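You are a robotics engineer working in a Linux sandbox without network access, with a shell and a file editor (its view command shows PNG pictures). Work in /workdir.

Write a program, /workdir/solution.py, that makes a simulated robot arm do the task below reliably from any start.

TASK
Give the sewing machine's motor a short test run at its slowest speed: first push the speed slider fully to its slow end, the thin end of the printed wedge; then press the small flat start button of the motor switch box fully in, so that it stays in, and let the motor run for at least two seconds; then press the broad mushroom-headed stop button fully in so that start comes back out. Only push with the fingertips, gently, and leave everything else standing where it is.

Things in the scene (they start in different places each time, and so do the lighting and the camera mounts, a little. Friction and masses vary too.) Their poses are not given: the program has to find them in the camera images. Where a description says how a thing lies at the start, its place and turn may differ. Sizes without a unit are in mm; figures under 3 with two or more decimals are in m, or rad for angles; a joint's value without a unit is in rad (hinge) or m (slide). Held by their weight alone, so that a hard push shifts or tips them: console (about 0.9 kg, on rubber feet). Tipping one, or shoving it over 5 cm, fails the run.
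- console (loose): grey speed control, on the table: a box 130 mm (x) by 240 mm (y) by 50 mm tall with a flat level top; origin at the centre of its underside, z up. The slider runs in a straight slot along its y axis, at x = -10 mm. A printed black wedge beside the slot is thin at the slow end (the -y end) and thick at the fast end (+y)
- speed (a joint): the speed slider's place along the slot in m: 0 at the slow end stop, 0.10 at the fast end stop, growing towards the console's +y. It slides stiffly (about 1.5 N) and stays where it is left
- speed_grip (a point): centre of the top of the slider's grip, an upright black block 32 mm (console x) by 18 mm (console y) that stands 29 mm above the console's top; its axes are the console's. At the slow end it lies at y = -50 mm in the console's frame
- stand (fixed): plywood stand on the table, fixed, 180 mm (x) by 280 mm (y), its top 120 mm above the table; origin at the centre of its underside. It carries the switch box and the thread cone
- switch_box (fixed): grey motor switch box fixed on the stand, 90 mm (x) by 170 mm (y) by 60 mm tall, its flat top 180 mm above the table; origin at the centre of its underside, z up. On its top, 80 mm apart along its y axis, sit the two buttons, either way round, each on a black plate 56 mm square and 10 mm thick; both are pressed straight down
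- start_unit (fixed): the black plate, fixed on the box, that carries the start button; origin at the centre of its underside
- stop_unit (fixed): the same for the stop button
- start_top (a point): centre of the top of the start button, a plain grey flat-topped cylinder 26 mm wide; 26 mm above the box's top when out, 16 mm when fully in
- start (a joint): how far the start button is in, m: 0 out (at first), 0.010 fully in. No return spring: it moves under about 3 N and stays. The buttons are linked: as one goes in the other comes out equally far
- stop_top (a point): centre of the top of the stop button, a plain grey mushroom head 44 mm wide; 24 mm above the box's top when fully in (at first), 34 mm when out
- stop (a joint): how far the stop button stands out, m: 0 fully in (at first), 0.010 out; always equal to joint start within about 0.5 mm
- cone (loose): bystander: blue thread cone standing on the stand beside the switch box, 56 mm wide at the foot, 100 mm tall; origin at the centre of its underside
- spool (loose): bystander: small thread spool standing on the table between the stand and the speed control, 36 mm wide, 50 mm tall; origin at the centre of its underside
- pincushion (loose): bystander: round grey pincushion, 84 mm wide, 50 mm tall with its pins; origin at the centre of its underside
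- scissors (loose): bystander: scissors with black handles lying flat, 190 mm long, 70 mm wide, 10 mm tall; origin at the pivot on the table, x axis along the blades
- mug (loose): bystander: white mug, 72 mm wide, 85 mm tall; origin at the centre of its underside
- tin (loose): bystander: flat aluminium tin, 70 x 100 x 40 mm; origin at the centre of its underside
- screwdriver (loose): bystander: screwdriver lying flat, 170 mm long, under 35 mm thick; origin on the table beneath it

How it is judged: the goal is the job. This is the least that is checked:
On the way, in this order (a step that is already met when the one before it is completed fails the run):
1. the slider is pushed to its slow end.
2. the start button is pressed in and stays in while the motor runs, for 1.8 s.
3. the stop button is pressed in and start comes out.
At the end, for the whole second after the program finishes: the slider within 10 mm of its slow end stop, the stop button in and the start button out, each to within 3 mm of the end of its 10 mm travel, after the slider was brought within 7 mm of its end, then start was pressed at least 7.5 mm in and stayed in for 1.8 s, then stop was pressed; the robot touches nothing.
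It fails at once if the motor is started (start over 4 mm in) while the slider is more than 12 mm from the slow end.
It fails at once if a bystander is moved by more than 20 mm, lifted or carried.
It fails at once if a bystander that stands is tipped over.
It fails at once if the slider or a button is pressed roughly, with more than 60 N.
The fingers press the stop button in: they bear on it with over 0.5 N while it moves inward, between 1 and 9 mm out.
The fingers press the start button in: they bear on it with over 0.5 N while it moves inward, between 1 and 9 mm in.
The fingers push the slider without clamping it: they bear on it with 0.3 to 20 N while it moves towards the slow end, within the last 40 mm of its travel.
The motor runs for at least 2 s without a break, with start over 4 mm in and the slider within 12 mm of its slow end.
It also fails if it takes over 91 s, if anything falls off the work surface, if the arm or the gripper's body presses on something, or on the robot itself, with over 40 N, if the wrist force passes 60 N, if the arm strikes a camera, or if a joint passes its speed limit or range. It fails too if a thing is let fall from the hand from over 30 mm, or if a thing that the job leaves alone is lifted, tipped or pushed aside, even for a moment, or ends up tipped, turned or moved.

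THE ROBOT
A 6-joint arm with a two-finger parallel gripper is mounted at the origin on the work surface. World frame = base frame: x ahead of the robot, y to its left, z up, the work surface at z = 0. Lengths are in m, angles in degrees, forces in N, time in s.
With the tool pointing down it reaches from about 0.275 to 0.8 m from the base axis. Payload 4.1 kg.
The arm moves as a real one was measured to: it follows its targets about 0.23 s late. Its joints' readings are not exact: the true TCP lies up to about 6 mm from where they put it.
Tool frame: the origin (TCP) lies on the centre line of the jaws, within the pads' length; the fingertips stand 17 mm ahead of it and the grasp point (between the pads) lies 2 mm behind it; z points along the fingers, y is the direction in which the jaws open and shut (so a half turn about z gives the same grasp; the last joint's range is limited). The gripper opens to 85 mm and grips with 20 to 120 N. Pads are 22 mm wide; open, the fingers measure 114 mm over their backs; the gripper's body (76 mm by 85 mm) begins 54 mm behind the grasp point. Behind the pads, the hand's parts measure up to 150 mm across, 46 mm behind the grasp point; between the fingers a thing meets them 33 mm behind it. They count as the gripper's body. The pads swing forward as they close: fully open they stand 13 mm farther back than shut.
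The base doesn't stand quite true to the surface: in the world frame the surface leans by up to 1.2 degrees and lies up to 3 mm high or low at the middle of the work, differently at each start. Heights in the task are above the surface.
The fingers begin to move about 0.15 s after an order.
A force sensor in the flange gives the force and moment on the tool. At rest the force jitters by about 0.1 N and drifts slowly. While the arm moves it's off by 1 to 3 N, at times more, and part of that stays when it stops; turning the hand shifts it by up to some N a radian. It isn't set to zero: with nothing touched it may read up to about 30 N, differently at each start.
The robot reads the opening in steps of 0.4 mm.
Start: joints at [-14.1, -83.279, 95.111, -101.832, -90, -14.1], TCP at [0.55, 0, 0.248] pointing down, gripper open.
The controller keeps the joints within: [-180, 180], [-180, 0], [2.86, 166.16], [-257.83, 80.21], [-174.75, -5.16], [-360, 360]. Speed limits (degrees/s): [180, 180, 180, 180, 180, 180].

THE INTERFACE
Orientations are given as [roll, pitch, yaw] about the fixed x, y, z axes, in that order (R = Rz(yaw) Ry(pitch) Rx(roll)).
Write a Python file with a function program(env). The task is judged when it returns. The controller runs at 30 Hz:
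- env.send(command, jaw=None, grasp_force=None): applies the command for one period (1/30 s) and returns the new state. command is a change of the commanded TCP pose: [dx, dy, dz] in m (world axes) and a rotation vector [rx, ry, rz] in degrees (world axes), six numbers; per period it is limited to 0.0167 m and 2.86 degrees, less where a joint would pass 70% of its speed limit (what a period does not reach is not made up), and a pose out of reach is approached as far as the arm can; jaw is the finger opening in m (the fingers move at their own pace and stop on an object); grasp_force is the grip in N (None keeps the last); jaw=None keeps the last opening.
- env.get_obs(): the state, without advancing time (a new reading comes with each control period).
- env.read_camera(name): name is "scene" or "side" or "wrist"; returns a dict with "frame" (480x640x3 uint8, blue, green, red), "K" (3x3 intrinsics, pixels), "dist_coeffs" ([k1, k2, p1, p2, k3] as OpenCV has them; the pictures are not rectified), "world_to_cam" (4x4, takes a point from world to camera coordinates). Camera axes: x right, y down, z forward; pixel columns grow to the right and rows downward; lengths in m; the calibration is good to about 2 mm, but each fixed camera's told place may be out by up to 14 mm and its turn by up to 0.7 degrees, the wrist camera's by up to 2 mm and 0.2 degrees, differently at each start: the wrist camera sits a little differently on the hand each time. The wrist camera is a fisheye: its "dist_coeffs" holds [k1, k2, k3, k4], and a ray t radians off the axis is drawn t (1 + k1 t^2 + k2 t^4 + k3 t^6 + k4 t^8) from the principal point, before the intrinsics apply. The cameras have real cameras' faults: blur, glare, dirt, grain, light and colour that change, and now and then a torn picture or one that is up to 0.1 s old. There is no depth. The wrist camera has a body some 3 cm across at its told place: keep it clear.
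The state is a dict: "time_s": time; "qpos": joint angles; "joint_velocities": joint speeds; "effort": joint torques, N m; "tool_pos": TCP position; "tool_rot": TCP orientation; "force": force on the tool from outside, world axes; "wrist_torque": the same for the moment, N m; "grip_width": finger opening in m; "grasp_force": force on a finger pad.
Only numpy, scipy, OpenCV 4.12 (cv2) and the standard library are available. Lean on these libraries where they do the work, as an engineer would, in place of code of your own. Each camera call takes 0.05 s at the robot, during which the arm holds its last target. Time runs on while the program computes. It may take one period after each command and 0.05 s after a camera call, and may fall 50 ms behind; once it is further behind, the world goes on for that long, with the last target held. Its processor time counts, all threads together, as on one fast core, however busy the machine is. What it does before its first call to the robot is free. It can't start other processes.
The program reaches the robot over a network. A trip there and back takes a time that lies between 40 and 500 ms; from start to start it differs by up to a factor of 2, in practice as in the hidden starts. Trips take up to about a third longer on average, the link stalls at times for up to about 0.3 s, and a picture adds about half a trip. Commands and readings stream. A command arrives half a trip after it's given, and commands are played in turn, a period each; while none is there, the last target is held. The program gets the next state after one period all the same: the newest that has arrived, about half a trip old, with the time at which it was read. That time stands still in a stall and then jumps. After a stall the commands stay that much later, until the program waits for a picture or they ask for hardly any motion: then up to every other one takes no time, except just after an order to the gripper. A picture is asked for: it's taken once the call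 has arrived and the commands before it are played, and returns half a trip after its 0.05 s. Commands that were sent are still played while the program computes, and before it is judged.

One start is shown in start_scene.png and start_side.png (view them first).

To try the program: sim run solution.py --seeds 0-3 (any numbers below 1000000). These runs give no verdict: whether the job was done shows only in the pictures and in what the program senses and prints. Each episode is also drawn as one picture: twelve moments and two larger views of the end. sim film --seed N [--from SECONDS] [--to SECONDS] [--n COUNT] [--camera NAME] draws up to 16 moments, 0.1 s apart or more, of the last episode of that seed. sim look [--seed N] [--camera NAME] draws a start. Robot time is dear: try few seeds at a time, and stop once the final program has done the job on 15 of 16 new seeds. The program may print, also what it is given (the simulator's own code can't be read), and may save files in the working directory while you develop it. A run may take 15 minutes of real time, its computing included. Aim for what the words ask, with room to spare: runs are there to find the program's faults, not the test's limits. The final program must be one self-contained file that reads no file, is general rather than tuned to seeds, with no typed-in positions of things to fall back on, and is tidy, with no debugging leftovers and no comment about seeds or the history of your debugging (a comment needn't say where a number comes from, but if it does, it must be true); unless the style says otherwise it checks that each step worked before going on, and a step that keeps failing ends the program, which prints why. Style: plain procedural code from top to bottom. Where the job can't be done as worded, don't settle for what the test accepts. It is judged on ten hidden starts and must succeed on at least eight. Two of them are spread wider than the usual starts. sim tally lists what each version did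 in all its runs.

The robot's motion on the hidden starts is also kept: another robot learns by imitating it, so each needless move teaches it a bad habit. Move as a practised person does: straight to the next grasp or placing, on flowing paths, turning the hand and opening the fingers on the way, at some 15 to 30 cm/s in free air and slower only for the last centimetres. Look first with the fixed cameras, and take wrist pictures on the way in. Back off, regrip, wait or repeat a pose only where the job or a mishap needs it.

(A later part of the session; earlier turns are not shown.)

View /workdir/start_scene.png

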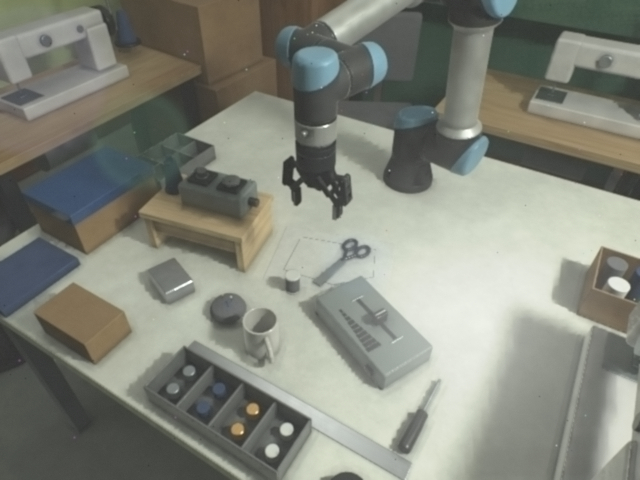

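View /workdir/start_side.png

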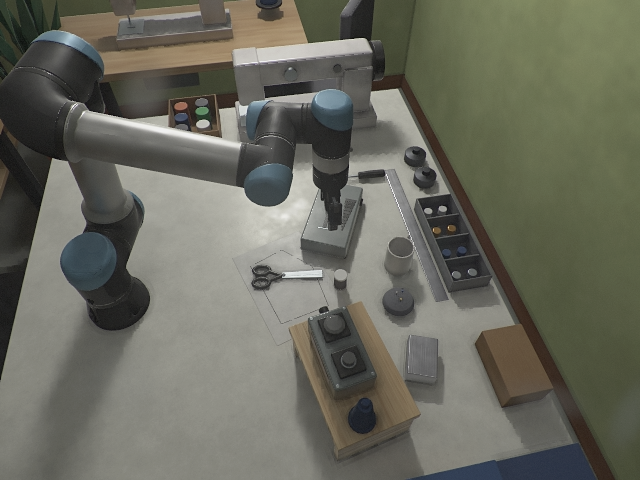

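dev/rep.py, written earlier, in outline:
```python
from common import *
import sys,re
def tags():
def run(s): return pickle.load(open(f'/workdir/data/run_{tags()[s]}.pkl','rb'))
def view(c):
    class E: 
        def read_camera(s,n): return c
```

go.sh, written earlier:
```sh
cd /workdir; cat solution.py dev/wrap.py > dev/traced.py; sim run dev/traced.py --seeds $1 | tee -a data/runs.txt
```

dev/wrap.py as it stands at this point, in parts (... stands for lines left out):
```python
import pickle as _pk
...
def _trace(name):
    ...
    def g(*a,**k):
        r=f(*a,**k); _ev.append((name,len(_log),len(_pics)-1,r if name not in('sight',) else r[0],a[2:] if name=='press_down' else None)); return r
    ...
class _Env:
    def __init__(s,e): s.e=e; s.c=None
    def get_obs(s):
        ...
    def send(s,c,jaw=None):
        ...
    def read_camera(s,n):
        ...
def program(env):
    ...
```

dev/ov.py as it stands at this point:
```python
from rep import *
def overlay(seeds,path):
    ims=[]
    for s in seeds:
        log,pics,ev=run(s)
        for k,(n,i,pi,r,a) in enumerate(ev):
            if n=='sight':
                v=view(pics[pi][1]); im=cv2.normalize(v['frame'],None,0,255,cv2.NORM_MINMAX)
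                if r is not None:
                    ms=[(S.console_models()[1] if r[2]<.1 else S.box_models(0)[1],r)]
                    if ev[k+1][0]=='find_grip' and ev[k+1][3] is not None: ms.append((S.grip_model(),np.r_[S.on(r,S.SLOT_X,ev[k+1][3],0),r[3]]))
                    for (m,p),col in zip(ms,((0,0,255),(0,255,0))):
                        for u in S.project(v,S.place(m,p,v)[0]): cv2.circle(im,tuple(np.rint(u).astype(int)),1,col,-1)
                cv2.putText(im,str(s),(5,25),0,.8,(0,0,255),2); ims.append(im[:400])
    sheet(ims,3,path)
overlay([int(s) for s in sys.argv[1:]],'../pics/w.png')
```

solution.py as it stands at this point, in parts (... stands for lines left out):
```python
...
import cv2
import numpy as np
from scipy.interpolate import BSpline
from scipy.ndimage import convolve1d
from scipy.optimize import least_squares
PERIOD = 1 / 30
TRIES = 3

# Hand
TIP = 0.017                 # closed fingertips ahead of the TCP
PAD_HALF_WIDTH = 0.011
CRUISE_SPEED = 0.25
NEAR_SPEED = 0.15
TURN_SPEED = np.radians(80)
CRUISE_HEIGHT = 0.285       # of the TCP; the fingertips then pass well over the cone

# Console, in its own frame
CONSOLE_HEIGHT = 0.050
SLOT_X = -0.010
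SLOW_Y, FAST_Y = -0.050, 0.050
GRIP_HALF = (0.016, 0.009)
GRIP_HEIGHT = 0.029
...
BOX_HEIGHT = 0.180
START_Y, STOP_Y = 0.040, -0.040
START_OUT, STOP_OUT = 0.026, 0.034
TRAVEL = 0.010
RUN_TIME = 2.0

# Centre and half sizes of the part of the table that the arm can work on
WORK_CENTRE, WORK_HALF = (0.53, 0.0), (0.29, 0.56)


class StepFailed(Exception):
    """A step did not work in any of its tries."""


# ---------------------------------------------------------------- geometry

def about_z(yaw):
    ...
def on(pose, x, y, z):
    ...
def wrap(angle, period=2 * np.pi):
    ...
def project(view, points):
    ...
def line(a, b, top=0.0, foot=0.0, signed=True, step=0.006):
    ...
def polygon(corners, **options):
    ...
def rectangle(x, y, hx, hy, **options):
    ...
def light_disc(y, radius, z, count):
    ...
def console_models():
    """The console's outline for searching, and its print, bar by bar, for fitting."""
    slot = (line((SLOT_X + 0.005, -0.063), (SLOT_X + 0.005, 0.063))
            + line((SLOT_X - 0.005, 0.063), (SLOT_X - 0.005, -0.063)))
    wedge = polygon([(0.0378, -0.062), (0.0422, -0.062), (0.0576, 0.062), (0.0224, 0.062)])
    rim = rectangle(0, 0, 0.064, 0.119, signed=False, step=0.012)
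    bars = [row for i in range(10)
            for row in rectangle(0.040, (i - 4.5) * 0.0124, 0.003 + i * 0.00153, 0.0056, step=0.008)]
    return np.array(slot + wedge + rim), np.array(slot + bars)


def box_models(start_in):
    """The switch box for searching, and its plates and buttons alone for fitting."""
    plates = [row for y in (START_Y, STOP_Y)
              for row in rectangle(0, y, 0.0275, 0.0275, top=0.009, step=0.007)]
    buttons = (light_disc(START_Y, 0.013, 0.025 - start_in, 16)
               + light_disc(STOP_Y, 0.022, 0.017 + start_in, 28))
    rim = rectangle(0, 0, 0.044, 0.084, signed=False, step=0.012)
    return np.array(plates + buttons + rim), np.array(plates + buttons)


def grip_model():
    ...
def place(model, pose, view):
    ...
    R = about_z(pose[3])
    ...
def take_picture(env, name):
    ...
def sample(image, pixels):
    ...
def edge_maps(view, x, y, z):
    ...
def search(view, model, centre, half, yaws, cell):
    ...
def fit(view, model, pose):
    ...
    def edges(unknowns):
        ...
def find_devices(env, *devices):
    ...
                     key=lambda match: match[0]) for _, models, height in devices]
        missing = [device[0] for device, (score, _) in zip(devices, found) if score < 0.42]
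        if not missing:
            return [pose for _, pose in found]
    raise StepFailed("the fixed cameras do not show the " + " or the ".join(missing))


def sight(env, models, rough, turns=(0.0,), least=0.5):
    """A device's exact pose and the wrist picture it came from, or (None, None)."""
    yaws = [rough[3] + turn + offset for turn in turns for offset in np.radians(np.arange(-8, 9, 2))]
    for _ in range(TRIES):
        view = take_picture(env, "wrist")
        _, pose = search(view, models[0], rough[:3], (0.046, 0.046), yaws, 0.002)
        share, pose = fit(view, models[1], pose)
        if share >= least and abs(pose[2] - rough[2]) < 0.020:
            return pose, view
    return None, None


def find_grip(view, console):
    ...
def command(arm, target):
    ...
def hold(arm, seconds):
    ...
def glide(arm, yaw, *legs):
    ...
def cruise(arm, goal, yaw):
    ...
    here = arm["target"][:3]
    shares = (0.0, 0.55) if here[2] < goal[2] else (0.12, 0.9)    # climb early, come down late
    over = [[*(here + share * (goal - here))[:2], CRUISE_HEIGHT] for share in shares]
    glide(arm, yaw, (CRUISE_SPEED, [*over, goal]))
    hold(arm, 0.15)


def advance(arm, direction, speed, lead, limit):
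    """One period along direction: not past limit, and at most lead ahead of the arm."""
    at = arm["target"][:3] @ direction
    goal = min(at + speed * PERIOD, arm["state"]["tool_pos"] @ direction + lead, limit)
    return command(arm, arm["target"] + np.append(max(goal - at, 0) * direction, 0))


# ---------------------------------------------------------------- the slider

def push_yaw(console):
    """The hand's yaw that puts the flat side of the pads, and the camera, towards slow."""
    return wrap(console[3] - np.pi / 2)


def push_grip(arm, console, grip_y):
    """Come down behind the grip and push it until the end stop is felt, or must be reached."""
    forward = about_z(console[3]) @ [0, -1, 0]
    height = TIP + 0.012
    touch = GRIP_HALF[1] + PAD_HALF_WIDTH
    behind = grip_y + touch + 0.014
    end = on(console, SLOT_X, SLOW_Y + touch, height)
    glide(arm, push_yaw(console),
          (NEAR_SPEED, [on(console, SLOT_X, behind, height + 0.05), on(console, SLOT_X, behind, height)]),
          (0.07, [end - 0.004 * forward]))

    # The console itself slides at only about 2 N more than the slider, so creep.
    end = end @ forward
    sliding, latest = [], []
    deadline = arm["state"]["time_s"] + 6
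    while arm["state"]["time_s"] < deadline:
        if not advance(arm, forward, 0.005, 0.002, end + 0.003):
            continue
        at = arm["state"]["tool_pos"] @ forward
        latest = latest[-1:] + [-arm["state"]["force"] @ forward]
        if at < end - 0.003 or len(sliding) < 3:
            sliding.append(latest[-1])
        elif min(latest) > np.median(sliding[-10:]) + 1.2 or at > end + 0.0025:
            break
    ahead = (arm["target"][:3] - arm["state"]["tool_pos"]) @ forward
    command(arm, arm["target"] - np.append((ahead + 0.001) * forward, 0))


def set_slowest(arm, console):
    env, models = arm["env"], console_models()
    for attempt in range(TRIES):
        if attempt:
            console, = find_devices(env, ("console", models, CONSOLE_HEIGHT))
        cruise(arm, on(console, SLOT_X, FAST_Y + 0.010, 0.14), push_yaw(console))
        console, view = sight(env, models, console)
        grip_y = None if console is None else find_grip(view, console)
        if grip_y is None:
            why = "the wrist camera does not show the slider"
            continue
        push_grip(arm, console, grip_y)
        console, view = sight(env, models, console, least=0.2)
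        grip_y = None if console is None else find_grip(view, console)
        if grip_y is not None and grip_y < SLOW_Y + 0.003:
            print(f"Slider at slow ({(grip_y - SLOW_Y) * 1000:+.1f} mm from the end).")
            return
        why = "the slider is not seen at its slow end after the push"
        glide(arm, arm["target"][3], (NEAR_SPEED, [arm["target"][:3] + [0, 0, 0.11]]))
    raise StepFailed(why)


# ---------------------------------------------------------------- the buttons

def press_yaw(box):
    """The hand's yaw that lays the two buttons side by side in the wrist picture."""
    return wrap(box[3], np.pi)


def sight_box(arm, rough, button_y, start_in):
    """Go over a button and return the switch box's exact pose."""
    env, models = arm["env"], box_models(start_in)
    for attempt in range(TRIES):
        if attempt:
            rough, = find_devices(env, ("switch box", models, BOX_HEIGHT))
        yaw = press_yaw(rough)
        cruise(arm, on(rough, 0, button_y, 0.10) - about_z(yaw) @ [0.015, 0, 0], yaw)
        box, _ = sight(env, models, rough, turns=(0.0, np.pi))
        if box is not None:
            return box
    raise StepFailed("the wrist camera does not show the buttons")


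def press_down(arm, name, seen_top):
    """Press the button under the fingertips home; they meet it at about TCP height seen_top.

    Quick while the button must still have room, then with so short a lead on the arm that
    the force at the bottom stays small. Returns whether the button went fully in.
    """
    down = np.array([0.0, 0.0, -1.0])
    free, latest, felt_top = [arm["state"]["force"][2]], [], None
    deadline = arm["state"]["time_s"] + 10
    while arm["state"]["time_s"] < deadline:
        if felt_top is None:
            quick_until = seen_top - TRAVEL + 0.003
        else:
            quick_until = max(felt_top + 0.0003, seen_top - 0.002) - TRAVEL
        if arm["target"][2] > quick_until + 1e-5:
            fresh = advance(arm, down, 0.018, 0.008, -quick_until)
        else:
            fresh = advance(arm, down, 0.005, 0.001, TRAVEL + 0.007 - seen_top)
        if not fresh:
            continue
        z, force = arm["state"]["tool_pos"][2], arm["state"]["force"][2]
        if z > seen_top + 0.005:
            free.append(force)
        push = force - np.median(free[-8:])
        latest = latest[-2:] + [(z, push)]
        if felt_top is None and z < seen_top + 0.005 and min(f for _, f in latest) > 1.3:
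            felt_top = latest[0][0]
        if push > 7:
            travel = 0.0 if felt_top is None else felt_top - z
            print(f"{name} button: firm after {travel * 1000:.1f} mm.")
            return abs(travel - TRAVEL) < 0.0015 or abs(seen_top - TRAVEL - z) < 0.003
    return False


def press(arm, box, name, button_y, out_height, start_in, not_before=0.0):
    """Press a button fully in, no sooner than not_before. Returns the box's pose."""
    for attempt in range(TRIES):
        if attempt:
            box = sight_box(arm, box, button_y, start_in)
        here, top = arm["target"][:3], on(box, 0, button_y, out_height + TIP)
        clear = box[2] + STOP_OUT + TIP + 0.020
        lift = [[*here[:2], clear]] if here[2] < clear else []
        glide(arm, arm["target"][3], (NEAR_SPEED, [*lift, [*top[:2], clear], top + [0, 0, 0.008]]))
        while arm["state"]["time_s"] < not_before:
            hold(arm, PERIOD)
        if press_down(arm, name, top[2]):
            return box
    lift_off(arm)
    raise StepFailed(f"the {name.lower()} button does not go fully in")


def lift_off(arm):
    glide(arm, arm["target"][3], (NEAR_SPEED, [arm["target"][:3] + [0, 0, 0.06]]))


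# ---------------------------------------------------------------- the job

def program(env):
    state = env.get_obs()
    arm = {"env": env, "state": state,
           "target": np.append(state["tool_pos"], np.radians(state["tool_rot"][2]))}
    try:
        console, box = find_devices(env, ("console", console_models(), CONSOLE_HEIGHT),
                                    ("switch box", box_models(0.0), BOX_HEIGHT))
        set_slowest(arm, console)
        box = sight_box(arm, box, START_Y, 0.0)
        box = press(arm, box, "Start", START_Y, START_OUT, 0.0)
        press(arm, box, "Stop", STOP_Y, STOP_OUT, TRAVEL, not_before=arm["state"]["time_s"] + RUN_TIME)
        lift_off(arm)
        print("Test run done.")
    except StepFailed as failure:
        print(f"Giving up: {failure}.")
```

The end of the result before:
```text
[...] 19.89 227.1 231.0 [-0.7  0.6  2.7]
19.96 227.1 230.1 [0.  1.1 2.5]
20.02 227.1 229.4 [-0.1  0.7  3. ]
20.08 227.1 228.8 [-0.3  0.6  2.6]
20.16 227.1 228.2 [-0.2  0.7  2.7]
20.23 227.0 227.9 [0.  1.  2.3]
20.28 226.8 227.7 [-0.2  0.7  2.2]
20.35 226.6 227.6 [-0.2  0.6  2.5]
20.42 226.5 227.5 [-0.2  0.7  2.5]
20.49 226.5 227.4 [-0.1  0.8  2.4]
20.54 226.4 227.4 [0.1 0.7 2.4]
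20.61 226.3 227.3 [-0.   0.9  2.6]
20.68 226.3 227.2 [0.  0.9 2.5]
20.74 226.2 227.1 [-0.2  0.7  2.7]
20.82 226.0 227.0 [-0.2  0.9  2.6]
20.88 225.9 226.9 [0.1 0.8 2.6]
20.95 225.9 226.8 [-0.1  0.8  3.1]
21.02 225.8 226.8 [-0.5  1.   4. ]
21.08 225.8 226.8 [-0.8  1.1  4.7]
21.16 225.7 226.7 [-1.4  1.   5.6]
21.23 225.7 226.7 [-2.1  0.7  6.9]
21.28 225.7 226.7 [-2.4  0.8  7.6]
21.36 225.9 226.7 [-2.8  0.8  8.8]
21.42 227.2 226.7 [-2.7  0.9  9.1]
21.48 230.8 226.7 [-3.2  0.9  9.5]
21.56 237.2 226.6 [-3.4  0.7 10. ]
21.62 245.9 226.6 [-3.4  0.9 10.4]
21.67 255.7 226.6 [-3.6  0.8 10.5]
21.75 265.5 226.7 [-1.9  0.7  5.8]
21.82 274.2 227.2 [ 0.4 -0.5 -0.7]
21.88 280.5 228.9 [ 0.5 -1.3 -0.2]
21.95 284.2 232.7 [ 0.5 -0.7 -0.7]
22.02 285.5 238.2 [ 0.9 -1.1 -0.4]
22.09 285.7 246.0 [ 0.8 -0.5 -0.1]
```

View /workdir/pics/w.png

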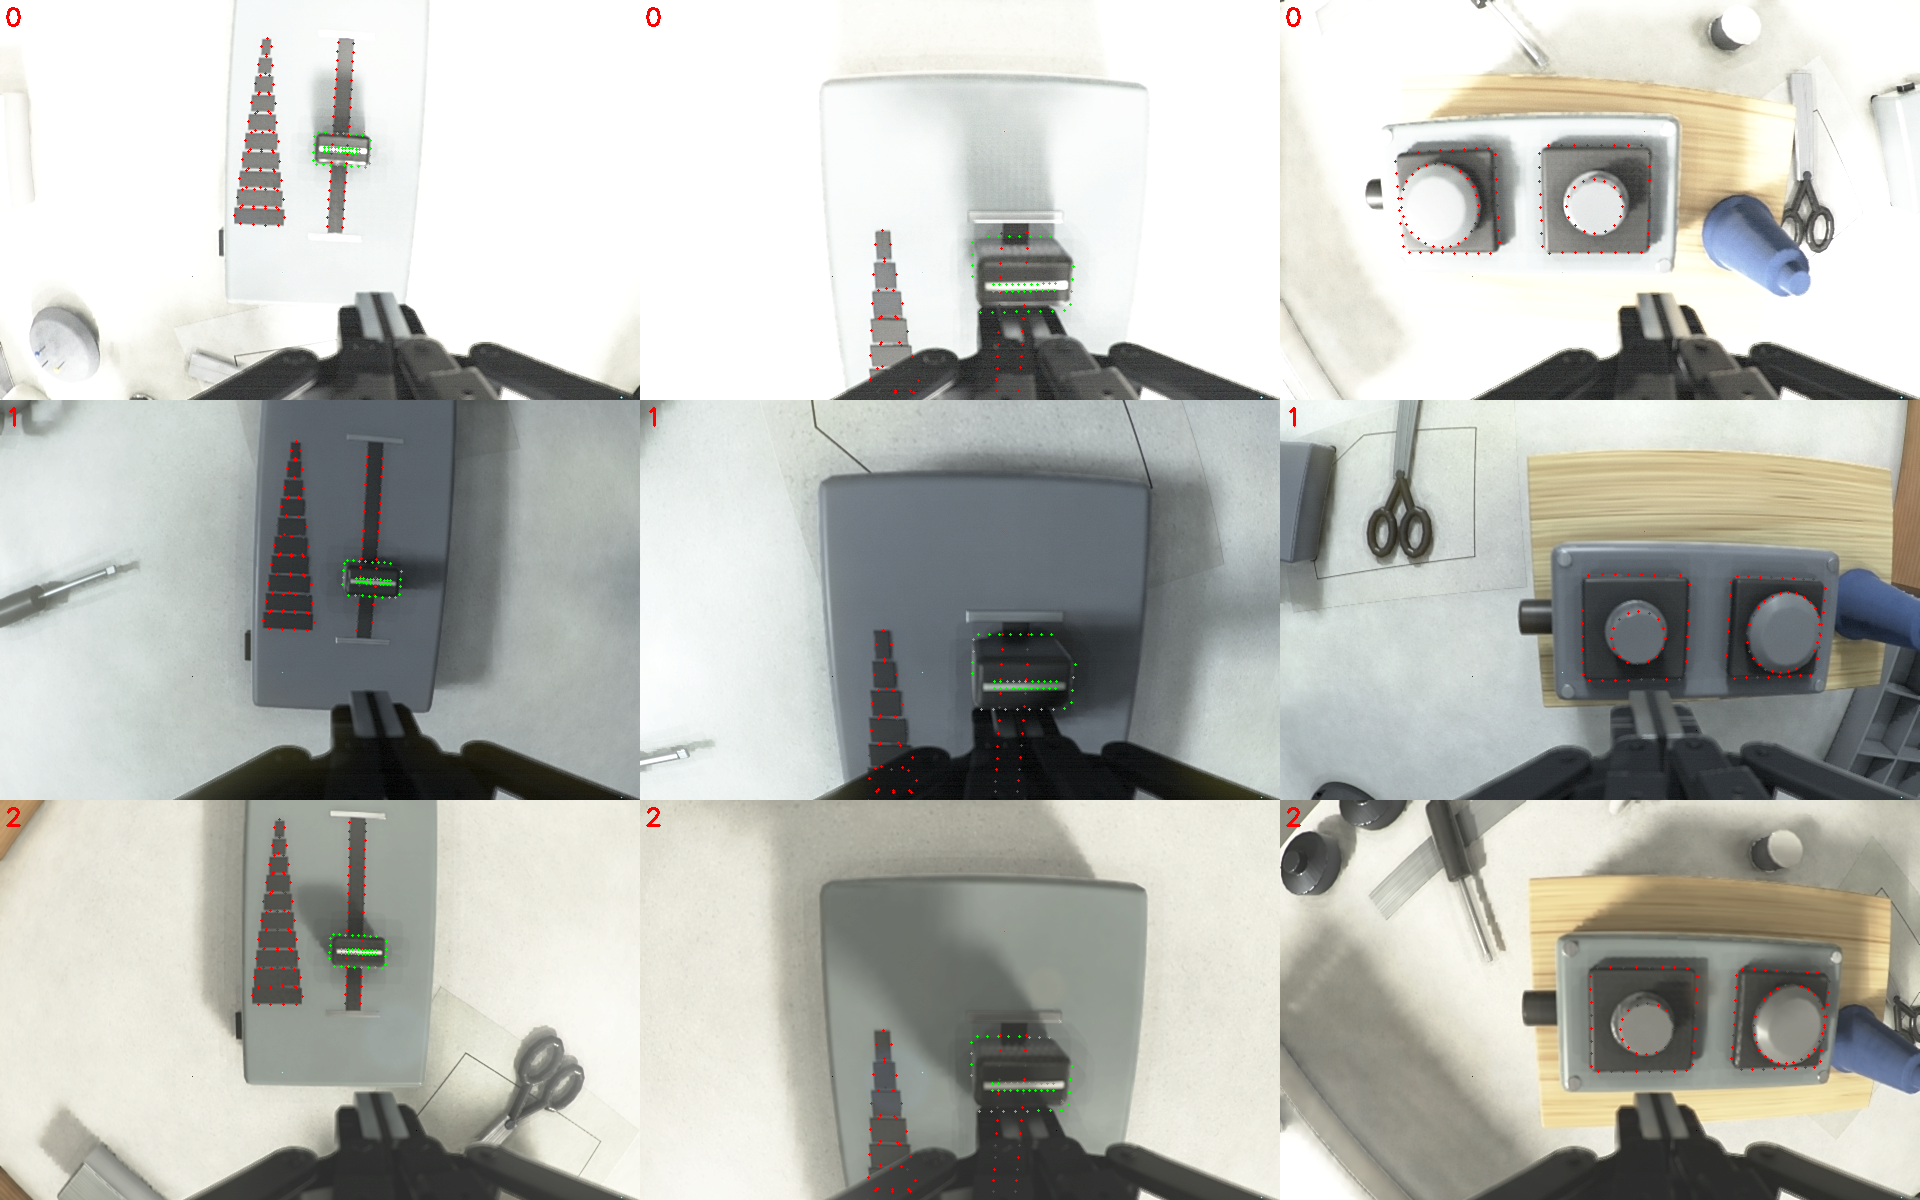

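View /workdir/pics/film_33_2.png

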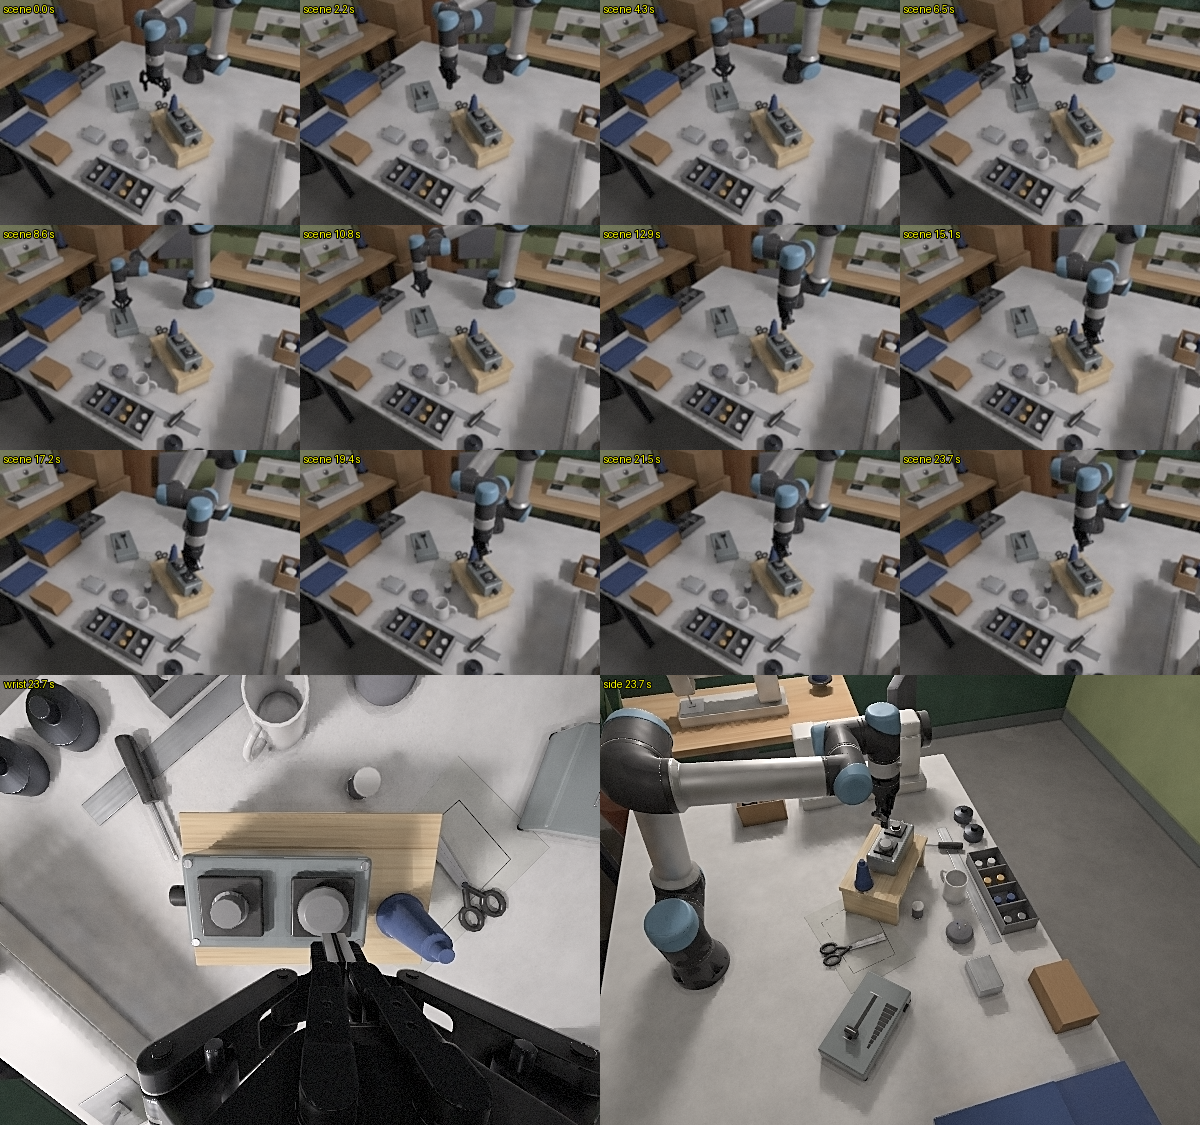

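```bash
cd /workdir; python3 - <<'E'
s=open('solution.py').read()
def rep(a,b):
    global s
    assert s.count(a)==1,a
    s=s.replace(a,b)
def between(a,b,new):
    global s
    i=s.index(a); j=s.index(b,i); s=s[:i]+new+s[j:]
rep("np.radians(80)","np.radians(75)")
rep('''    slot = (line((SLOT_X + 0.005, -0.063), (SLOT_X + 0.005, 0.063))
            + line((SLOT_X - 0.005, 0.063), (SLOT_X - 0.005, -0.063)))
''','''    slot = rectangle(SLOT_X, 0, 0.005, 0.065)
''')
rep('''def box_models(''','''def slow_end_part(model):
    """The part of a console model that the hand leaves in view at the end of the push."""
    x, y = model[:, 0], model[:, 1]
    return model[(y < -0.060) | ((y < -0.010) & (abs(x - SLOT_X) > 0.030))]


def box_models(''')
rep('''def sight(env, models, rough, turns=(0.0,), least=0.5):
    """A device's exact pose and the wrist picture it came from, or (None, None)."""''',
'''def sight(env, models, rough, within, turns=(0.0,)):
    """A device's exact pose near rough and the wrist picture it came from, or (None, None)."""''')
rep("(0.046, 0.046)","(within, within)")
rep("share >= least and","share > 0.45 and")
between("def advance(","# ---------------------------------------------------------------- the slider",'''def advance(arm, direction, speed, sure, lead, limit):
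    """One period along direction, never past limit. Returns whether the state is new.

    Past sure the command stays at most lead ahead of the arm, which bounds the force and
    the overrun however late the readings come.
    """
    at = arm["target"][:3] @ direction
    goal = min(at + speed * PERIOD, max(sure, arm["state"]["tool_pos"] @ direction + lead), limit)
    return command(arm, arm["target"] + np.append(max(goal - at, 0) * direction, 0))


def lift(arm, height):
    glide(arm, arm["target"][3], (NEAR_SPEED, [arm["target"][:3] + [0, 0, height]]))


''')
rep("[end - 0.004 * forward]","[end - 0.003 * forward]")
rep("only about 2 N more than the slider, so creep.","little more force than the slider, so creep.")
rep("advance(arm, forward, 0.005, 0.002, end + 0.003)","advance(arm, forward, 0.006, end - 0.0005, 0.002, end + 0.0035)")
rep("+ 1.2 or at > end + 0.0025","+ 1.0 or at > end + 0.0025")
between("def set_slowest(","# ---------------------------------------------------------------- the buttons",'''def sight_slider(env, models, rough, within):
    """The console's exact pose and the grip's y on it; each None if it does not show."""
    console, view = sight(env, models, rough, within)
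    return console, None if console is None else find_grip(view, console)


def set_slowest(arm, console):
    env, models = arm["env"], console_models()
    for _ in range(TRIES):
        if console is None:
            console, = find_devices(env, ("console", models, CONSOLE_HEIGHT))
        cruise(arm, on(console, SLOT_X, 0.045, 0.14), push_yaw(console))
        console, grip_y = sight_slider(env, models, console, ROUGH_ERROR)
        if grip_y is None:
            why = "the wrist camera does not show the slider"
            continue
        push_grip(arm, console, grip_y)
        _, grip_y = sight_slider(env, [slow_end_part(model) for model in models], console, 0.010)
        if grip_y is not None and grip_y < SLOW_Y + 0.003:
            print(f"Slider at slow, seen {(grip_y - SLOW_Y) * 1000:+.1f} mm from the end.")
            return
        why = "the slider is not seen at its slow end after the push"
        lift(arm, 0.11)
    raise StepFailed(why)


''')
rep("sight(env, models, rough, turns=(0.0, np.pi))","sight(env, models, rough, ROUGH_ERROR, turns=(0.0, np.pi))")
rep('''WORK_CENTRE, WORK_HALF = (0.53, 0.0), (0.29, 0.56)
''','''WORK_CENTRE, WORK_HALF = (0.53, 0.0), (0.29, 0.56)
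ROUGH_ERROR = 0.046         # how far out a position from the fixed cameras may be
''')
between("def press_down(","# ---------------------------------------------------------------- the job",'''def press_down(arm, seen_top):
    """Press the button under the fingertips, which should meet it at TCP height seen_top.

    Returns the TCP height at which it came to a firm stop fully in, or None.
    """
    down = np.array([0.0, 0.0, -1.0])
    z, force = arm["state"]["tool_pos"][2], arm["state"]["force"][2]
    free, latest = [force], [(z, 0.0)] * 4
    last_free = first_touch = None      # TCP heights either side of the button's top
    deadline = arm["state"]["time_s"] + 10
    while arm["state"]["time_s"] < deadline:
        # Go briskly only as far as the button is sure to give way.
        if first_touch is None:
            sure = max(min(seen_top, z - 0.008), seen_top - TRAVEL + 0.003)
        else:
            sure = max(last_free - 0.0007, seen_top - 0.001) - TRAVEL
        if not advance(arm, down, 0.018, -sure, 0.0012, TRAVEL + 0.007 - seen_top):
            continue
        z, force = arm["state"]["tool_pos"][2], arm["state"]["force"][2]
        near = z < seen_top + 0.005
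        if not near:
            free.append(force)
        push = force - np.median(free[-8:])
        latest = latest[1:] + [(z, push)]
        if first_touch is None and near and all(felt > 1.3 for _, felt in latest[1:]):
            last_free, first_touch = latest[0][0], latest[1][0]
        if push > 7.5:
            felt_in = first_touch is not None and first_touch - 0.0015 < z + TRAVEL < last_free + 0.0015
            return z if felt_in or abs(z + TRAVEL - seen_top) < 0.0045 else None
    return None


def press(arm, box, name, button_y, out_height, start_in, not_before=0.0):
    """Press a button fully in, no sooner than not_before.

    Returns the box's pose, its height corrected by where the button stopped.
    """
    for attempt in range(TRIES):
        if attempt:
            box = sight_box(arm, box, button_y, start_in)
        here, top = arm["target"][:3], on(box, 0, button_y, out_height + TIP)
        clear = box[2] + STOP_OUT + TIP + 0.020
        rise = [[*here[:2], clear]] if here[2] < clear else []
        glide(arm, arm["target"][3], (NEAR_SPEED, [*rise, [*top[:2], clear], top + [0, 0, 0.008]]))
        while arm["state"]["time_s"] < not_before:
            hold(arm, PERIOD)
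        bottom = press_down(arm, top[2])
        if bottom is not None:
            print(f"The {name} button is fully in at {arm['state']['time_s']:.1f} s.")
            return box + [0, 0, bottom + TRAVEL - top[2], 0]
    lift(arm, 0.06)
    raise StepFailed(f"the {name} button does not go fully in")


''')
rep('"Start", START','"start", START'); rep('"Stop", STOP','"stop", STOP'); rep("lift_off(arm)","lift(arm, 0.06)")
open('solution.py','w').write(s)
E
sed -i "s/a\[2:\] if name/a[1:] if name/" dev/wrap.py
bash dev/go.sh 3-10 | grep -v drawn; cd dev; python3 rep.py 3 4 5 6 7 8 9 10
```

```text
seed 3: ran (20.42 s, 0.6 s of it while the program computed)
  peaks (forces smoothed over 0.04 s; joint_speed as a share of its limit): {'wrist_N': 15.02, 'joint_speed': 0.49}
  printed:
    Slider at slow, seen -2.0 mm from the end.
    The start button is fully in at 14.2 s.
    The stop button is fully in at 18.1 s.
    Test run done.
    tag cc93c6d7
seed 4: ran (26.12 s, 0.6 s of it while the program computed)
  peaks (forces smoothed over 0.04 s; joint_speed as a share of its limit): {'wrist_N': 11.79, 'joint_speed': 0.37}
  printed:
    Slider at slow, seen +0.5 mm from the end.
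    The start button is fully in at 19.5 s.
    The stop button is fully in at 23.8 s.
    Test run done.
    tag c6b852bf
seed 5: ran (20.27 s, 0.53 s of it while the program computed)
  peaks (forces smoothed over 0.04 s; joint_speed as a share of its limit): {'wrist_N': 14.18, 'joint_speed': 0.52}
  printed:
    Slider at slow, seen -1.0 mm from the end.
    The start button is fully in at 13.7 s.
    The stop button is fully in at 17.9 s.
    Test run done.
    tag cde60b88
seed 6: ran (19.42 s, 0.45 s of it while the program computed)
  peaks (forces smoothed over 0.04 s; joint_speed as a share of its limit): {'wrist_N': 15.9, 'joint_speed': 0.35}
  printed:
    Slider at slow, seen -1.5 mm from the end.
    The start button is fully in at 12.9 s.
    The stop button is fully in at 17.1 s.
    Test run done.
    tag ca527420
seed 7: ran (18.69 s, 0.61 s of it while the program computed)
  peaks (forces smoothed over 0.04 s; joint_speed as a share of its limit): {'wrist_N': 14.6, 'joint_speed': 0.44}
  printed:
    Slider at slow, seen -2.0 mm from the end.
    The start button is fully in at 12.7 s.
    The stop button is fully in at 16.4 s.
    Test run done.
    tag c781febc
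seed 8: ran (20.08 s, 0.55 s of it while the program computed)
  peaks (forces smoothed over 0.04 s; joint_speed as a share of its limit): {'wrist_N': 14.59, 'joint_speed': 0.32}
  printed:
    Slider at slow, seen -0.5 mm from the end.
    The start button is fully in at 13.6 s.
    The stop button is fully in at 17.8 s.
    Test run done.
    tag c8b6ce59
seed 9: ran (19.38 s, 0.62 s of it while the program computed)
  peaks (forces smoothed over 0.04 s; joint_speed as a share of its limit): {'wrist_N': 14.41, 'joint_speed': 0.39}
  printed:
    Slider at slow, seen -2.0 mm from the end.
    The start button is fully in at 13.1 s.
    The stop button is fully in at 17.1 s.
    Test run done.
    tag c9bd6c63
seed 10: ran (20.02 s, 0.63 s of it while the program computed)
  peaks (forces smoothed over 0.04 s; joint_speed as a share of its limit): {'wrist_N': 12.76, 'joint_speed': 0.22}
  printed:
    Slider at slow, seen -1.5 mm from the end.
    The start button is fully in at 13.8 s.
    The stop button is fully in at 17.7 s.
    Test run done.
    tag cd30ad15
8 run
--- seed 3 pics 5
 search ['0.59', '0.49', '0.48', '0.63', '0.65', '0.68', '0.58'] fit ['0.95', '1.00', '0.78']
 rough ['611.0 135.0 50.0 -40.0', '425.0 -276.0 180.0 160.0']
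 sight 609.7 133.0 53.0 -38.0
 grip 0.042500000000000086
 push -3.6:0.0 -2.7:-0.1 -1.9:-0.3 -1.5:-0.2 -0.9:-0.5 -0.6:-0.3 -0.3:-0.4 -0.1:1.0 0.6:0.7 1.0:0.6 1.3:0.8 1.8:0.7 2.2:0.8 2.7:0.8 2.2:-2.2 1.9:-2.2
 sight 607.5 131.0 53.7 -38.0
 grip -0.052
 sight 419.4 -271.7 175.7 159.5
 press ok=0.21007235005898883 bottom 1.4  peak 13.9  t 12.34-14.18 soft 3.3
 press ok=0.21870895993735653 bottom 0.6  peak 14.9  t 15.32-18.10 soft 2.9
--- seed 4 pics 7
 search ['0.67', '0.56', '0.59', '0.31', '0.68', '0.75', '0.62', '0.73', '0.66'] fit ['0.92', '0.85', '0.95', '1.00', '0.81']
 rough ['509.0 -186.0 50.0 -15.0', '572.0 360.0 180.0 -15.0']
 sight 529.8 -178.5 53.9 -17.2
 grip 0.007500000000000055
 push -53.9:1.1 -48.0:1.8 -42.5:1.9 -34.0:1.0 -27.2:0.9 -21.5:0.6 -14.6:1.4 -9.1:0.8 -6.0:0.6 -4.2:0.2 -3.0:0.5 -2.3:0.8 -1.6:0.4 -1.3:3.9 -1.7:-0.9 -2.0:-0.7
 sight 530.1 -177.9 54.7 -18.1
 grip -0.04399999999999999
 sight 529.5 -179.2 52.8 -17.0
 grip -0.050499999999999996
 push -48.2:0.4 -39.4:-0.5 -33.8:-0.9 -26.0:-0.4 -21.6:-0.1 -16.8:0.3 -12.0:0.0 -8.6:0.3 -5.9:-0.0 -4.2:-0.3 -3.2:-0.1 -2.4:0.2 -1.7:0.5 -1.4:4.6 -1.8:-0.0 -2.1:-0.2
 sight 529.6 -178.8 55.1 -17.9
 grip -0.049499999999999995
 sight 591.9 361.2 184.8 -15.1
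 press ok=0.21955710923350888 bottom 1.8  peak 10.3  t 17.48-19.50 soft 3.0
 press ok=0.22748098363441022 bottom -0.1  peak 11.3  t 20.66-23.77 soft 2.8
--- seed 5 pics 5
 search ['0.65', '0.46', '0.51', '0.62', '0.64', '0.71', '0.64'] fit ['0.95', '0.85', '0.92']
 rough ['536.0 198.0 50.0 -15.0', '533.0 -285.0 180.0 175.0']
 sight 540.5 202.4 54.1 -16.6
 grip 0.022000000000000068
 push -57.3:0.9 -50.4:0.2 -44.1:0.9 -37.2:0.5 -29.7:0.8 -22.7:0.2 -17.2:0.7 -10.6:0.8 -7.1:0.6 -4.5:0.5 -3.4:0.4 -2.4:0.2 -1.7:0.1 -1.4:2.1 -1.8:-1.7 -2.2:-1.3
 sight 540.7 202.3 53.5 -17.1
 grip -0.051
 sight 541.1 -286.3 176.0 177.7
 press ok=0.2115192193614077 bottom 2.5  peak 12.3  t 11.74-13.72 soft 2.9
 press ok=0.2204224874287284 bottom 0.9  peak 12.6  t 14.86-17.85 soft 3.1
--- seed 6 pics 5
 search ['0.61', '0.65', '0.57', '0.40', '0.63', '0.77', '0.60'] fit ['0.92', '0.73', '0.69']
 rough ['557.0 -243.0 50.0 -10.0', '503.0 240.0 180.0 -10.0']
 sight 550.0 -258.6 55.0 -7.8
 grip -0.0014999999999999528
 push -49.7:-0.2 -43.5:2.1 -37.4:1.2 -30.6:1.3 -23.2:1.5 -16.6:1.2 -12.3:0.7 -7.1:1.5 -4.8:1.4 -3.5:1.1 -2.7:1.1 -2.0:1.1 -1.4:1.4 -1.2:5.0 -1.7:-0.5 -2.0:-0.4
 sight 552.1 -255.9 52.0 -7.9
 grip -0.0515
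 sight 503.6 240.7 187.4 -9.0
 press ok=0.22147429730445528 bottom 1.1  peak 13.5  t 11.07-12.90 soft 2.9
 press ok=0.2289364726476877 bottom -0.5  peak 14.2  t 14.08-17.05 soft 3.0
--- seed 7 pics 5
 search ['0.70', '0.55', '0.50', '0.63', '0.63', '0.76', '0.64'] fit ['0.95', '0.96', '0.80']
 rough ['452.0 198.0 50.0 20.0', '473.0 -270.0 180.0 175.0']
 sight 471.9 188.8 55.7 19.3
 grip 0.000500000000000049
 push -31.4:0.9 -24.7:1.1 -18.1:0.5 -12.2:0.4 -7.9:0.5 -5.4:0.8 -3.9:0.2 -2.9:0.3 -2.2:0.4 -1.5:0.4 -1.1:0.3 -0.7:0.3 -0.3:0.5 -0.1:3.0 -0.3:-1.3 -0.8:-1.5
 sight 472.0 188.8 56.0 18.6
 grip -0.052
 sight 480.0 -275.4 178.8 174.2
 press ok=0.21310989325847907 bottom 1.3  peak 13.2  t 10.67-12.67 soft 2.7
 press ok=0.2220824195818226 bottom 1.0  peak 14.2  t 13.82-16.43 soft 3.4
--- seed 8 pics 5
 search ['0.64', '0.63', '0.59', '0.31', '0.67', '0.75', '0.56'] fit ['0.88', '0.65', '0.57']
 rough ['608.0 -321.0 50.0 -5.0', '575.0 243.0 180.0 -175.0']
 sight 599.5 -317.8 53.9 -6.4
 grip 0.03700000000000008
 push -51.6:0.2 -46.0:0.6 -38.0:0.6 -32.3:-0.2 -26.0:-0.1 -17.6:0.8 -12.6:0.1 -8.4:0.4 -5.2:-0.4 -4.0:-0.1 -3.1:-0.3 -2.2:-0.1 -1.4:-0.1 -1.2:2.3 -1.6:-1.5 -2.0:-1.9
 sight 599.5 -315.8 54.9 -6.4
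 grip -0.050499999999999996
 sight 555.9 247.8 182.3 -175.7
 press ok=0.21689905191090786 bottom 1.6  peak 13.2  t 11.78-13.62 soft 2.5
 press ok=0.22487123177442786 bottom -0.0  peak 12.1  t 14.75-17.76 soft 3.2
--- seed 9 pics 5
 search ['0.61', '0.36', '0.51', '0.51', '0.58', '0.68', '0.68'] fit ['0.95', '0.81', '0.86']
 rough ['614.0 306.0 50.0 15.0', '548.0 -102.0 180.0 -5.0']
 sight 618.4 299.8 48.3 13.4
 grip 0.01300000000000006
 push -49.3:1.0 -41.9:1.1 -35.0:1.1 -28.7:-0.2 -21.8:0.7 -14.7:1.2 -9.5:1.1 -6.3:0.9 -4.4:0.4 -3.5:0.5 -2.5:0.7 -1.8:1.0 -1.2:1.3 -1.1:2.7 -1.3:-0.9 -1.8:-1.0
 sight 618.7 302.7 47.6 13.0
 grip -0.052
 sight 558.9 -109.1 185.4 -3.4
 press ok=0.216976950730951 bottom -1.5  peak 13.8  t 10.71-13.12 soft 3.0
 press ok=0.2255564469288946 bottom 0.6  peak 12.7  t 14.28-17.09 soft 3.3
--- seed 10 pics 5
 search ['0.64', '0.53', '0.58', '0.40', '0.66', '0.75', '0.65'] fit ['0.90', '0.77', '0.81']
 rough ['344.0 -315.0 50.0 -10.0', '635.0 123.0 180.0 -35.0']
 sight 342.5 -335.7 53.1 -11.2
 grip 0.028500000000000074
 push -37.0:-0.1 -30.1:0.7 -23.3:0.7 -17.7:0.2 -11.0:-0.9 -7.1:-0.8 -4.9:-0.2 -3.4:-0.2 -2.5:-0.1 -1.9:-0.4 -1.2:-0.4 -0.8:-0.2 -0.7:-0.3 -0.2:2.1 -0.4:-1.6 -0.9:-2.1
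 sight 342.8 -332.3 48.3 -11.3
 grip -0.0515
 sight 637.1 112.8 184.7 -35.9
 press ok=0.21936834832185031 bottom 1.7  peak 10.9  t 11.96-13.79 soft 3.7
 press ok=0.22696959629650335 bottom -0.4  peak 11.8  t 14.96-17.74 soft 3.3
```

```bash
cd /workdir/dev; python3 - <<'E'
from rep import *
ims=[];
for s in range(11):
    log,pics,ev=run(s)
    es=[(k,e) for k,e in enumerate(ev) if e[0]=='find_grip'][:2]
    for k,e in es:
        v=view(pics[e[2]][1]); con=ev[k-1][3]
        im=cv2.normalize(v['frame'],None,0,255,cv2.NORM_MINMAX)
        g=np.r_[S.on(con,S.SLOT_X,e[3],0),con[3]]
        c=S.project(v,g[:3]).astype(int); x0,y0=max(c[0]-150,0),max(c[1]-80,0)
        im=cv2.resize(im[y0:y0+160,x0:x0+240],None,fx=2,fy=2,interpolation=cv2.INTER_CUBIC)
        for m,p,col in ((S.console_models()[1],con,(0,0,255)),(S.grip_model(),g,(0,255,0))):
            for u in S.project(v,S.place(m,p,v)[0]): cv2.circle(im,tuple(np.rint((u-[x0,y0]+.25)*2).astype(int)),1,col,-1)
        cv2.putText(im,str(s),(5,25),0,.8,(0,0,255),2); ims.append(im)
sheet(ims[6:],4,'../pics/w.png')
E
```

View /workdir/pics/w.png

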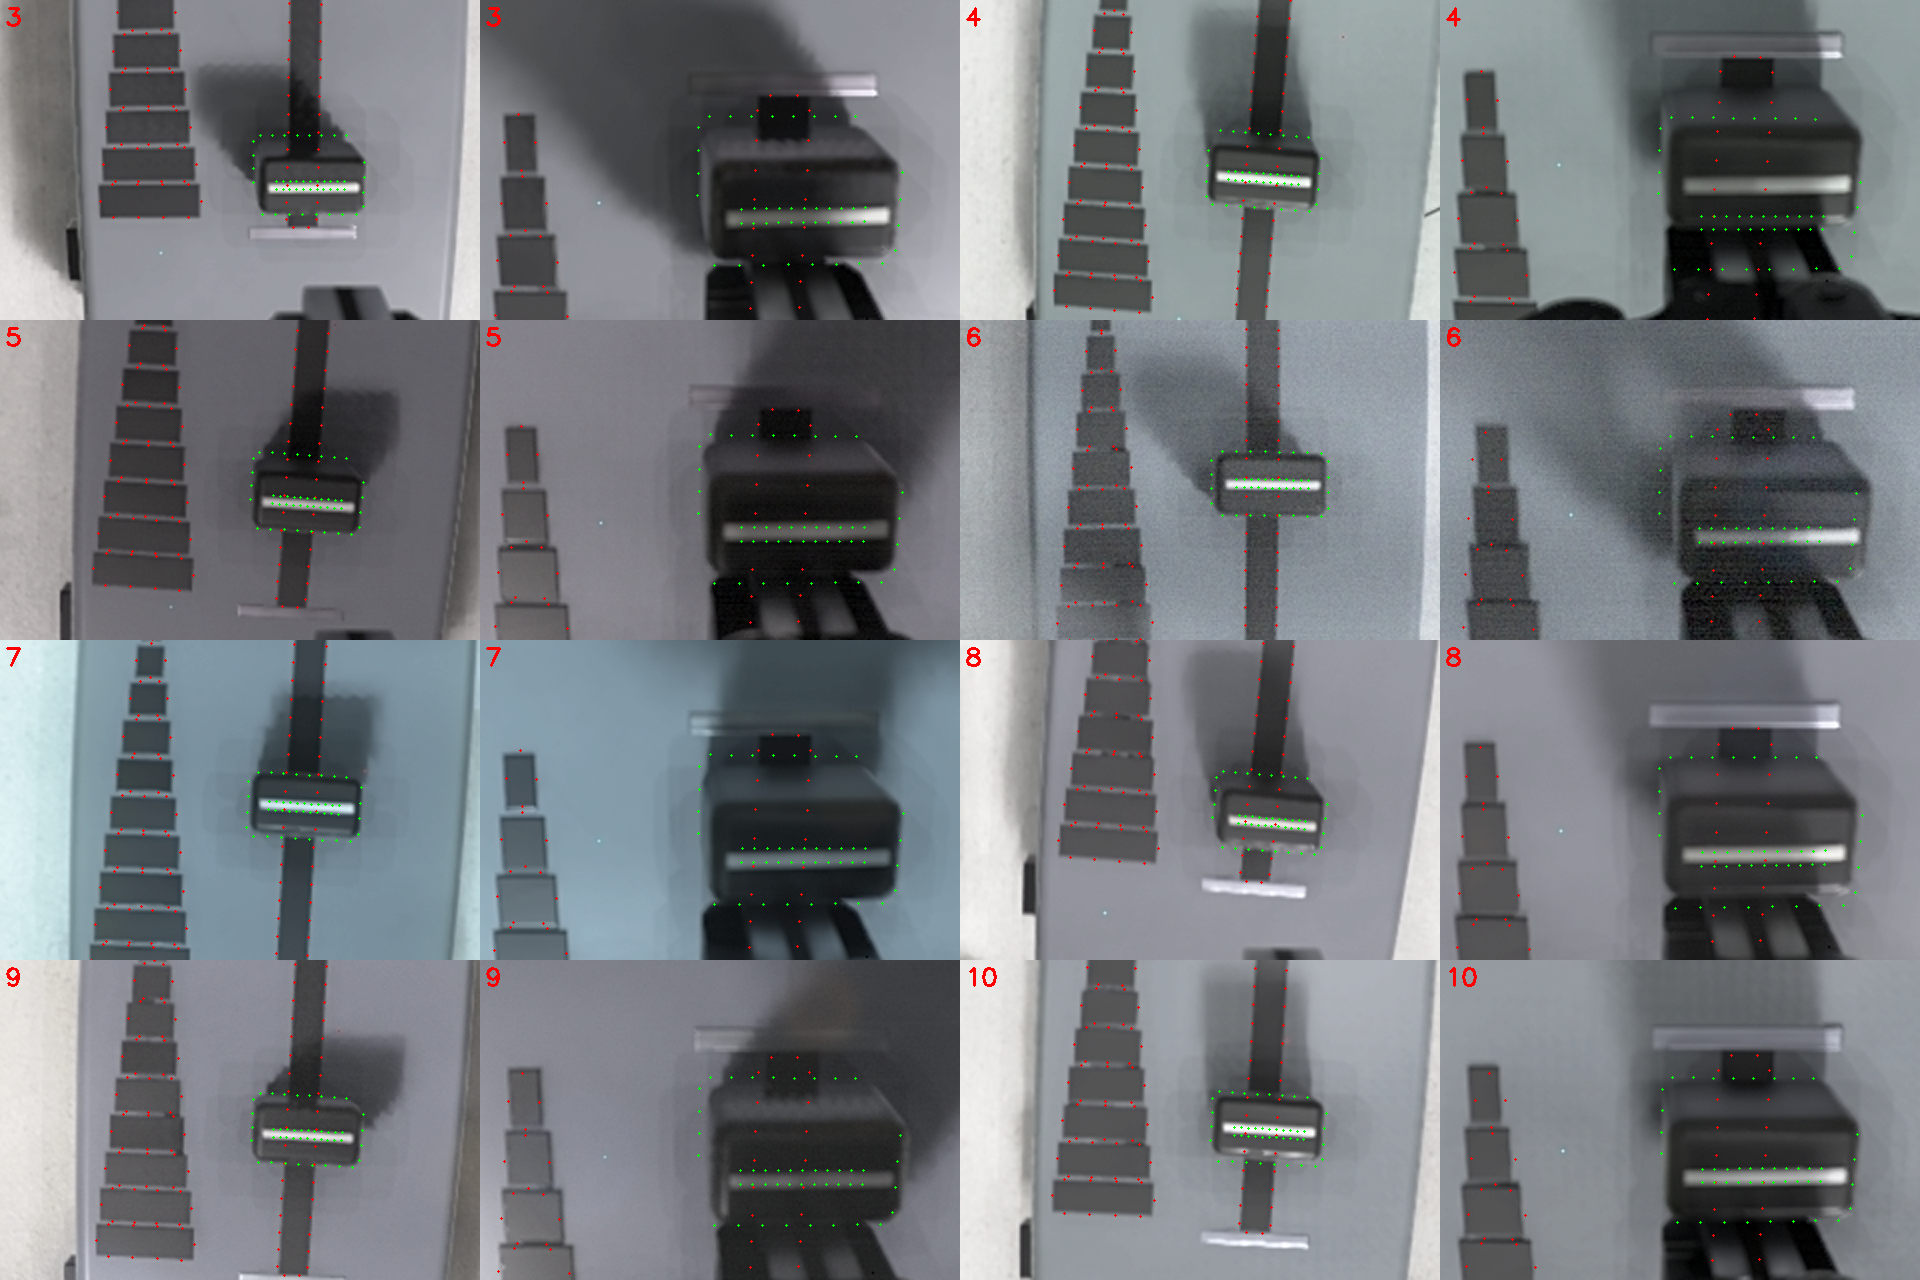

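```bash
cd /workdir/dev; cat > gt.py <<'E'
from rep import *
def scores(v,con):
    ys=np.arange(-.056,.056,.0005)
    x,y=np.meshgrid(S.SLOT_X+np.linspace(-.011,.011,12),np.arange(-.063,.063,.0005))
    P=np.dstack([x,y,np.full_like(x,.029)])@S.about_z(con[3]).T+con[:3]
    prof=np.log(S.sample(v['grey'],S.project(v,P))).mean(1)
    W=np.lib.stride_tricks.sliding_window_view(prof,29)[:len(ys)]
    stripe=W[:,13:16].mean(1); fl=np.maximum(W[:,2:9].mean(1),W[:,-9:-2].mean(1))
    m=np.array(S.rectangle(0,0,.015,.0085,top=.028,step=.004))
    e=[S.place(m,np.append(S.on(con,S.SLOT_X,y,0),con[3]),v) for y in ys]
    p,n=np.array(e).swapaxes(0,1)
    l,d=(S.sample(v['grey'],S.project(v,p+s*n)) for s in (.0015,-.0015))
    sil=np.tanh(np.log(l/d)/.3).mean(1)
    return ys,dict(ridge=stripe-fl,sil=sil,both=stripe-fl+sil,dark=stripe-fl+np.median(prof)-fl)
for s in sorted(tags()):
    log,pics,ev=run(s)
    for k,e in enumerate(ev):
        if e[0]!='find_grip': continue
        ys,sc=scores(view(pics[e[2]][1]),ev[k-1][3]); l='%3d %6.1f'%(s,(e[3] or 0)*1000)
        for n,c in sc.items():
            b=c.argmax(); l+=' | %s %6.1f %.2f (%.2f)'%(n,ys[b]*1000,c[b],c[abs(ys-ys[b])>.0035].max())
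        print(l)
E
python3 gt.py
```

```text
  0    8.0 | ridge    8.0 0.49 (0.22) | sil    6.5 0.60 (0.56) | both    6.5 1.02 (0.45) | dark    8.0 0.72 (0.34)
  0  -49.5 | ridge  -50.5 0.83 (0.28) | sil  -54.0 0.76 (0.66) | both  -50.5 0.97 (0.51) | dark  -50.5 0.73 (0.47)
  1   23.0 | ridge   23.5 0.87 (0.01) | sil   13.5 0.50 (0.48) | both   23.5 1.32 (0.36) | dark   23.5 1.20 (0.20)
  1  -51.0 | ridge  -50.5 0.88 (0.24) | sil  -21.0 0.49 (0.49) | both  -50.5 1.09 (0.46) | dark  -50.5 0.38 (0.28)
  2   24.0 | ridge   24.0 0.91 (0.04) | sil   23.5 0.58 (0.52) | both   24.0 1.45 (0.47) | dark   24.0 1.29 (0.24)
  2  -50.5 | ridge  -51.0 0.86 (0.14) | sil  -43.0 0.52 (0.50) | both  -51.0 1.12 (0.49) | dark  -51.0 0.75 (0.10)
  3   42.5 | ridge   43.5 0.91 (0.00) | sil   48.0 0.60 (0.52) | both   43.0 1.19 (0.36) | dark   43.0 1.20 (0.70)
  3  -52.0 | ridge  -51.5 0.96 (0.30) | sil  -29.0 0.47 (0.41) | both  -52.0 0.94 (0.42) | dark  -51.5 0.61 (0.18)
  4    7.5 | ridge    8.0 0.90 (0.21) | sil   -2.5 0.64 (0.53) | both    8.0 1.17 (0.58) | dark    7.5 1.20 (0.71)
  4  -44.0 | ridge  -50.5 0.91 (0.50) | sil  -21.5 0.62 (0.59) | both  -50.5 0.77 (0.76) | dark  -34.5 1.00 (0.90)
  4  -50.5 | ridge  -50.0 0.89 (0.25) | sil  -51.5 0.73 (0.53) | both  -50.0 1.48 (0.75) | dark  -50.0 1.26 (0.39)
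  4  -49.5 | ridge  -50.0 0.90 (0.44) | sil  -28.0 0.64 (0.63) | both  -50.5 0.81 (0.67) | dark  -34.5 0.96 (0.90)
  5   22.0 | ridge   22.5 0.98 (0.06) | sil   13.0 0.63 (0.60) | both   23.0 1.33 (0.53) | dark   22.5 1.25 (0.73)
  5  -51.0 | ridge  -51.5 1.08 (0.39) | sil  -43.5 0.72 (0.46) | both  -51.5 1.26 (0.68) | dark  -51.5 1.35 (0.60)
  6   -1.5 | ridge   -1.0 0.81 (0.01) | sil   -2.0 0.67 (0.64) | both   -1.5 1.38 (0.54) | dark   -1.0 1.03 (0.13)
  6  -51.5 | ridge  -51.0 0.64 (0.26) | sil  -43.5 0.41 (0.37) | both  -51.0 0.41 (0.34) | dark  -34.0 0.26 (0.25)
  7    0.5 | ridge    0.0 0.97 (0.02) | sil  -10.0 0.63 (0.56) | both    0.0 1.44 (0.49) | dark   -0.5 1.33 (0.50)
  7  -52.0 | ridge  -51.0 0.95 (0.28) | sil  -43.5 0.56 (0.54) | both  -51.5 1.07 (0.57) | dark  -51.0 0.91 (0.20)
  8   37.0 | ridge   37.0 0.74 (0.14) | sil   28.0 0.52 (0.51) | both   37.0 0.97 (0.43) | dark   37.0 0.94 (0.48)
  8  -50.5 | ridge  -51.0 0.88 (0.19) | sil  -28.5 0.58 (0.57) | both  -51.5 0.89 (0.55) | dark  -51.0 0.40 (0.07)
  9   13.0 | ridge   13.5 0.91 (0.03) | sil    3.5 0.54 (0.48) | both   14.0 1.19 (0.55) | dark   13.5 1.24 (0.47)
  9  -52.0 | ridge  -51.5 0.66 (0.19) | sil  -43.0 0.51 (0.37) | both  -51.5 0.84 (0.43) | dark  -51.5 0.64 (0.16)
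 10   28.5 | ridge   27.5 0.88 (0.22) | sil   17.0 0.57 (0.56) | both   28.0 1.15 (0.49) | dark   27.5 1.16 (0.38)
 10  -51.5 | ridge  -51.0 1.04 (0.43) | sil  -30.0 0.63 (0.47) | both  -51.0 0.92 (0.50) | dark  -51.0 0.50 (0.35)
```

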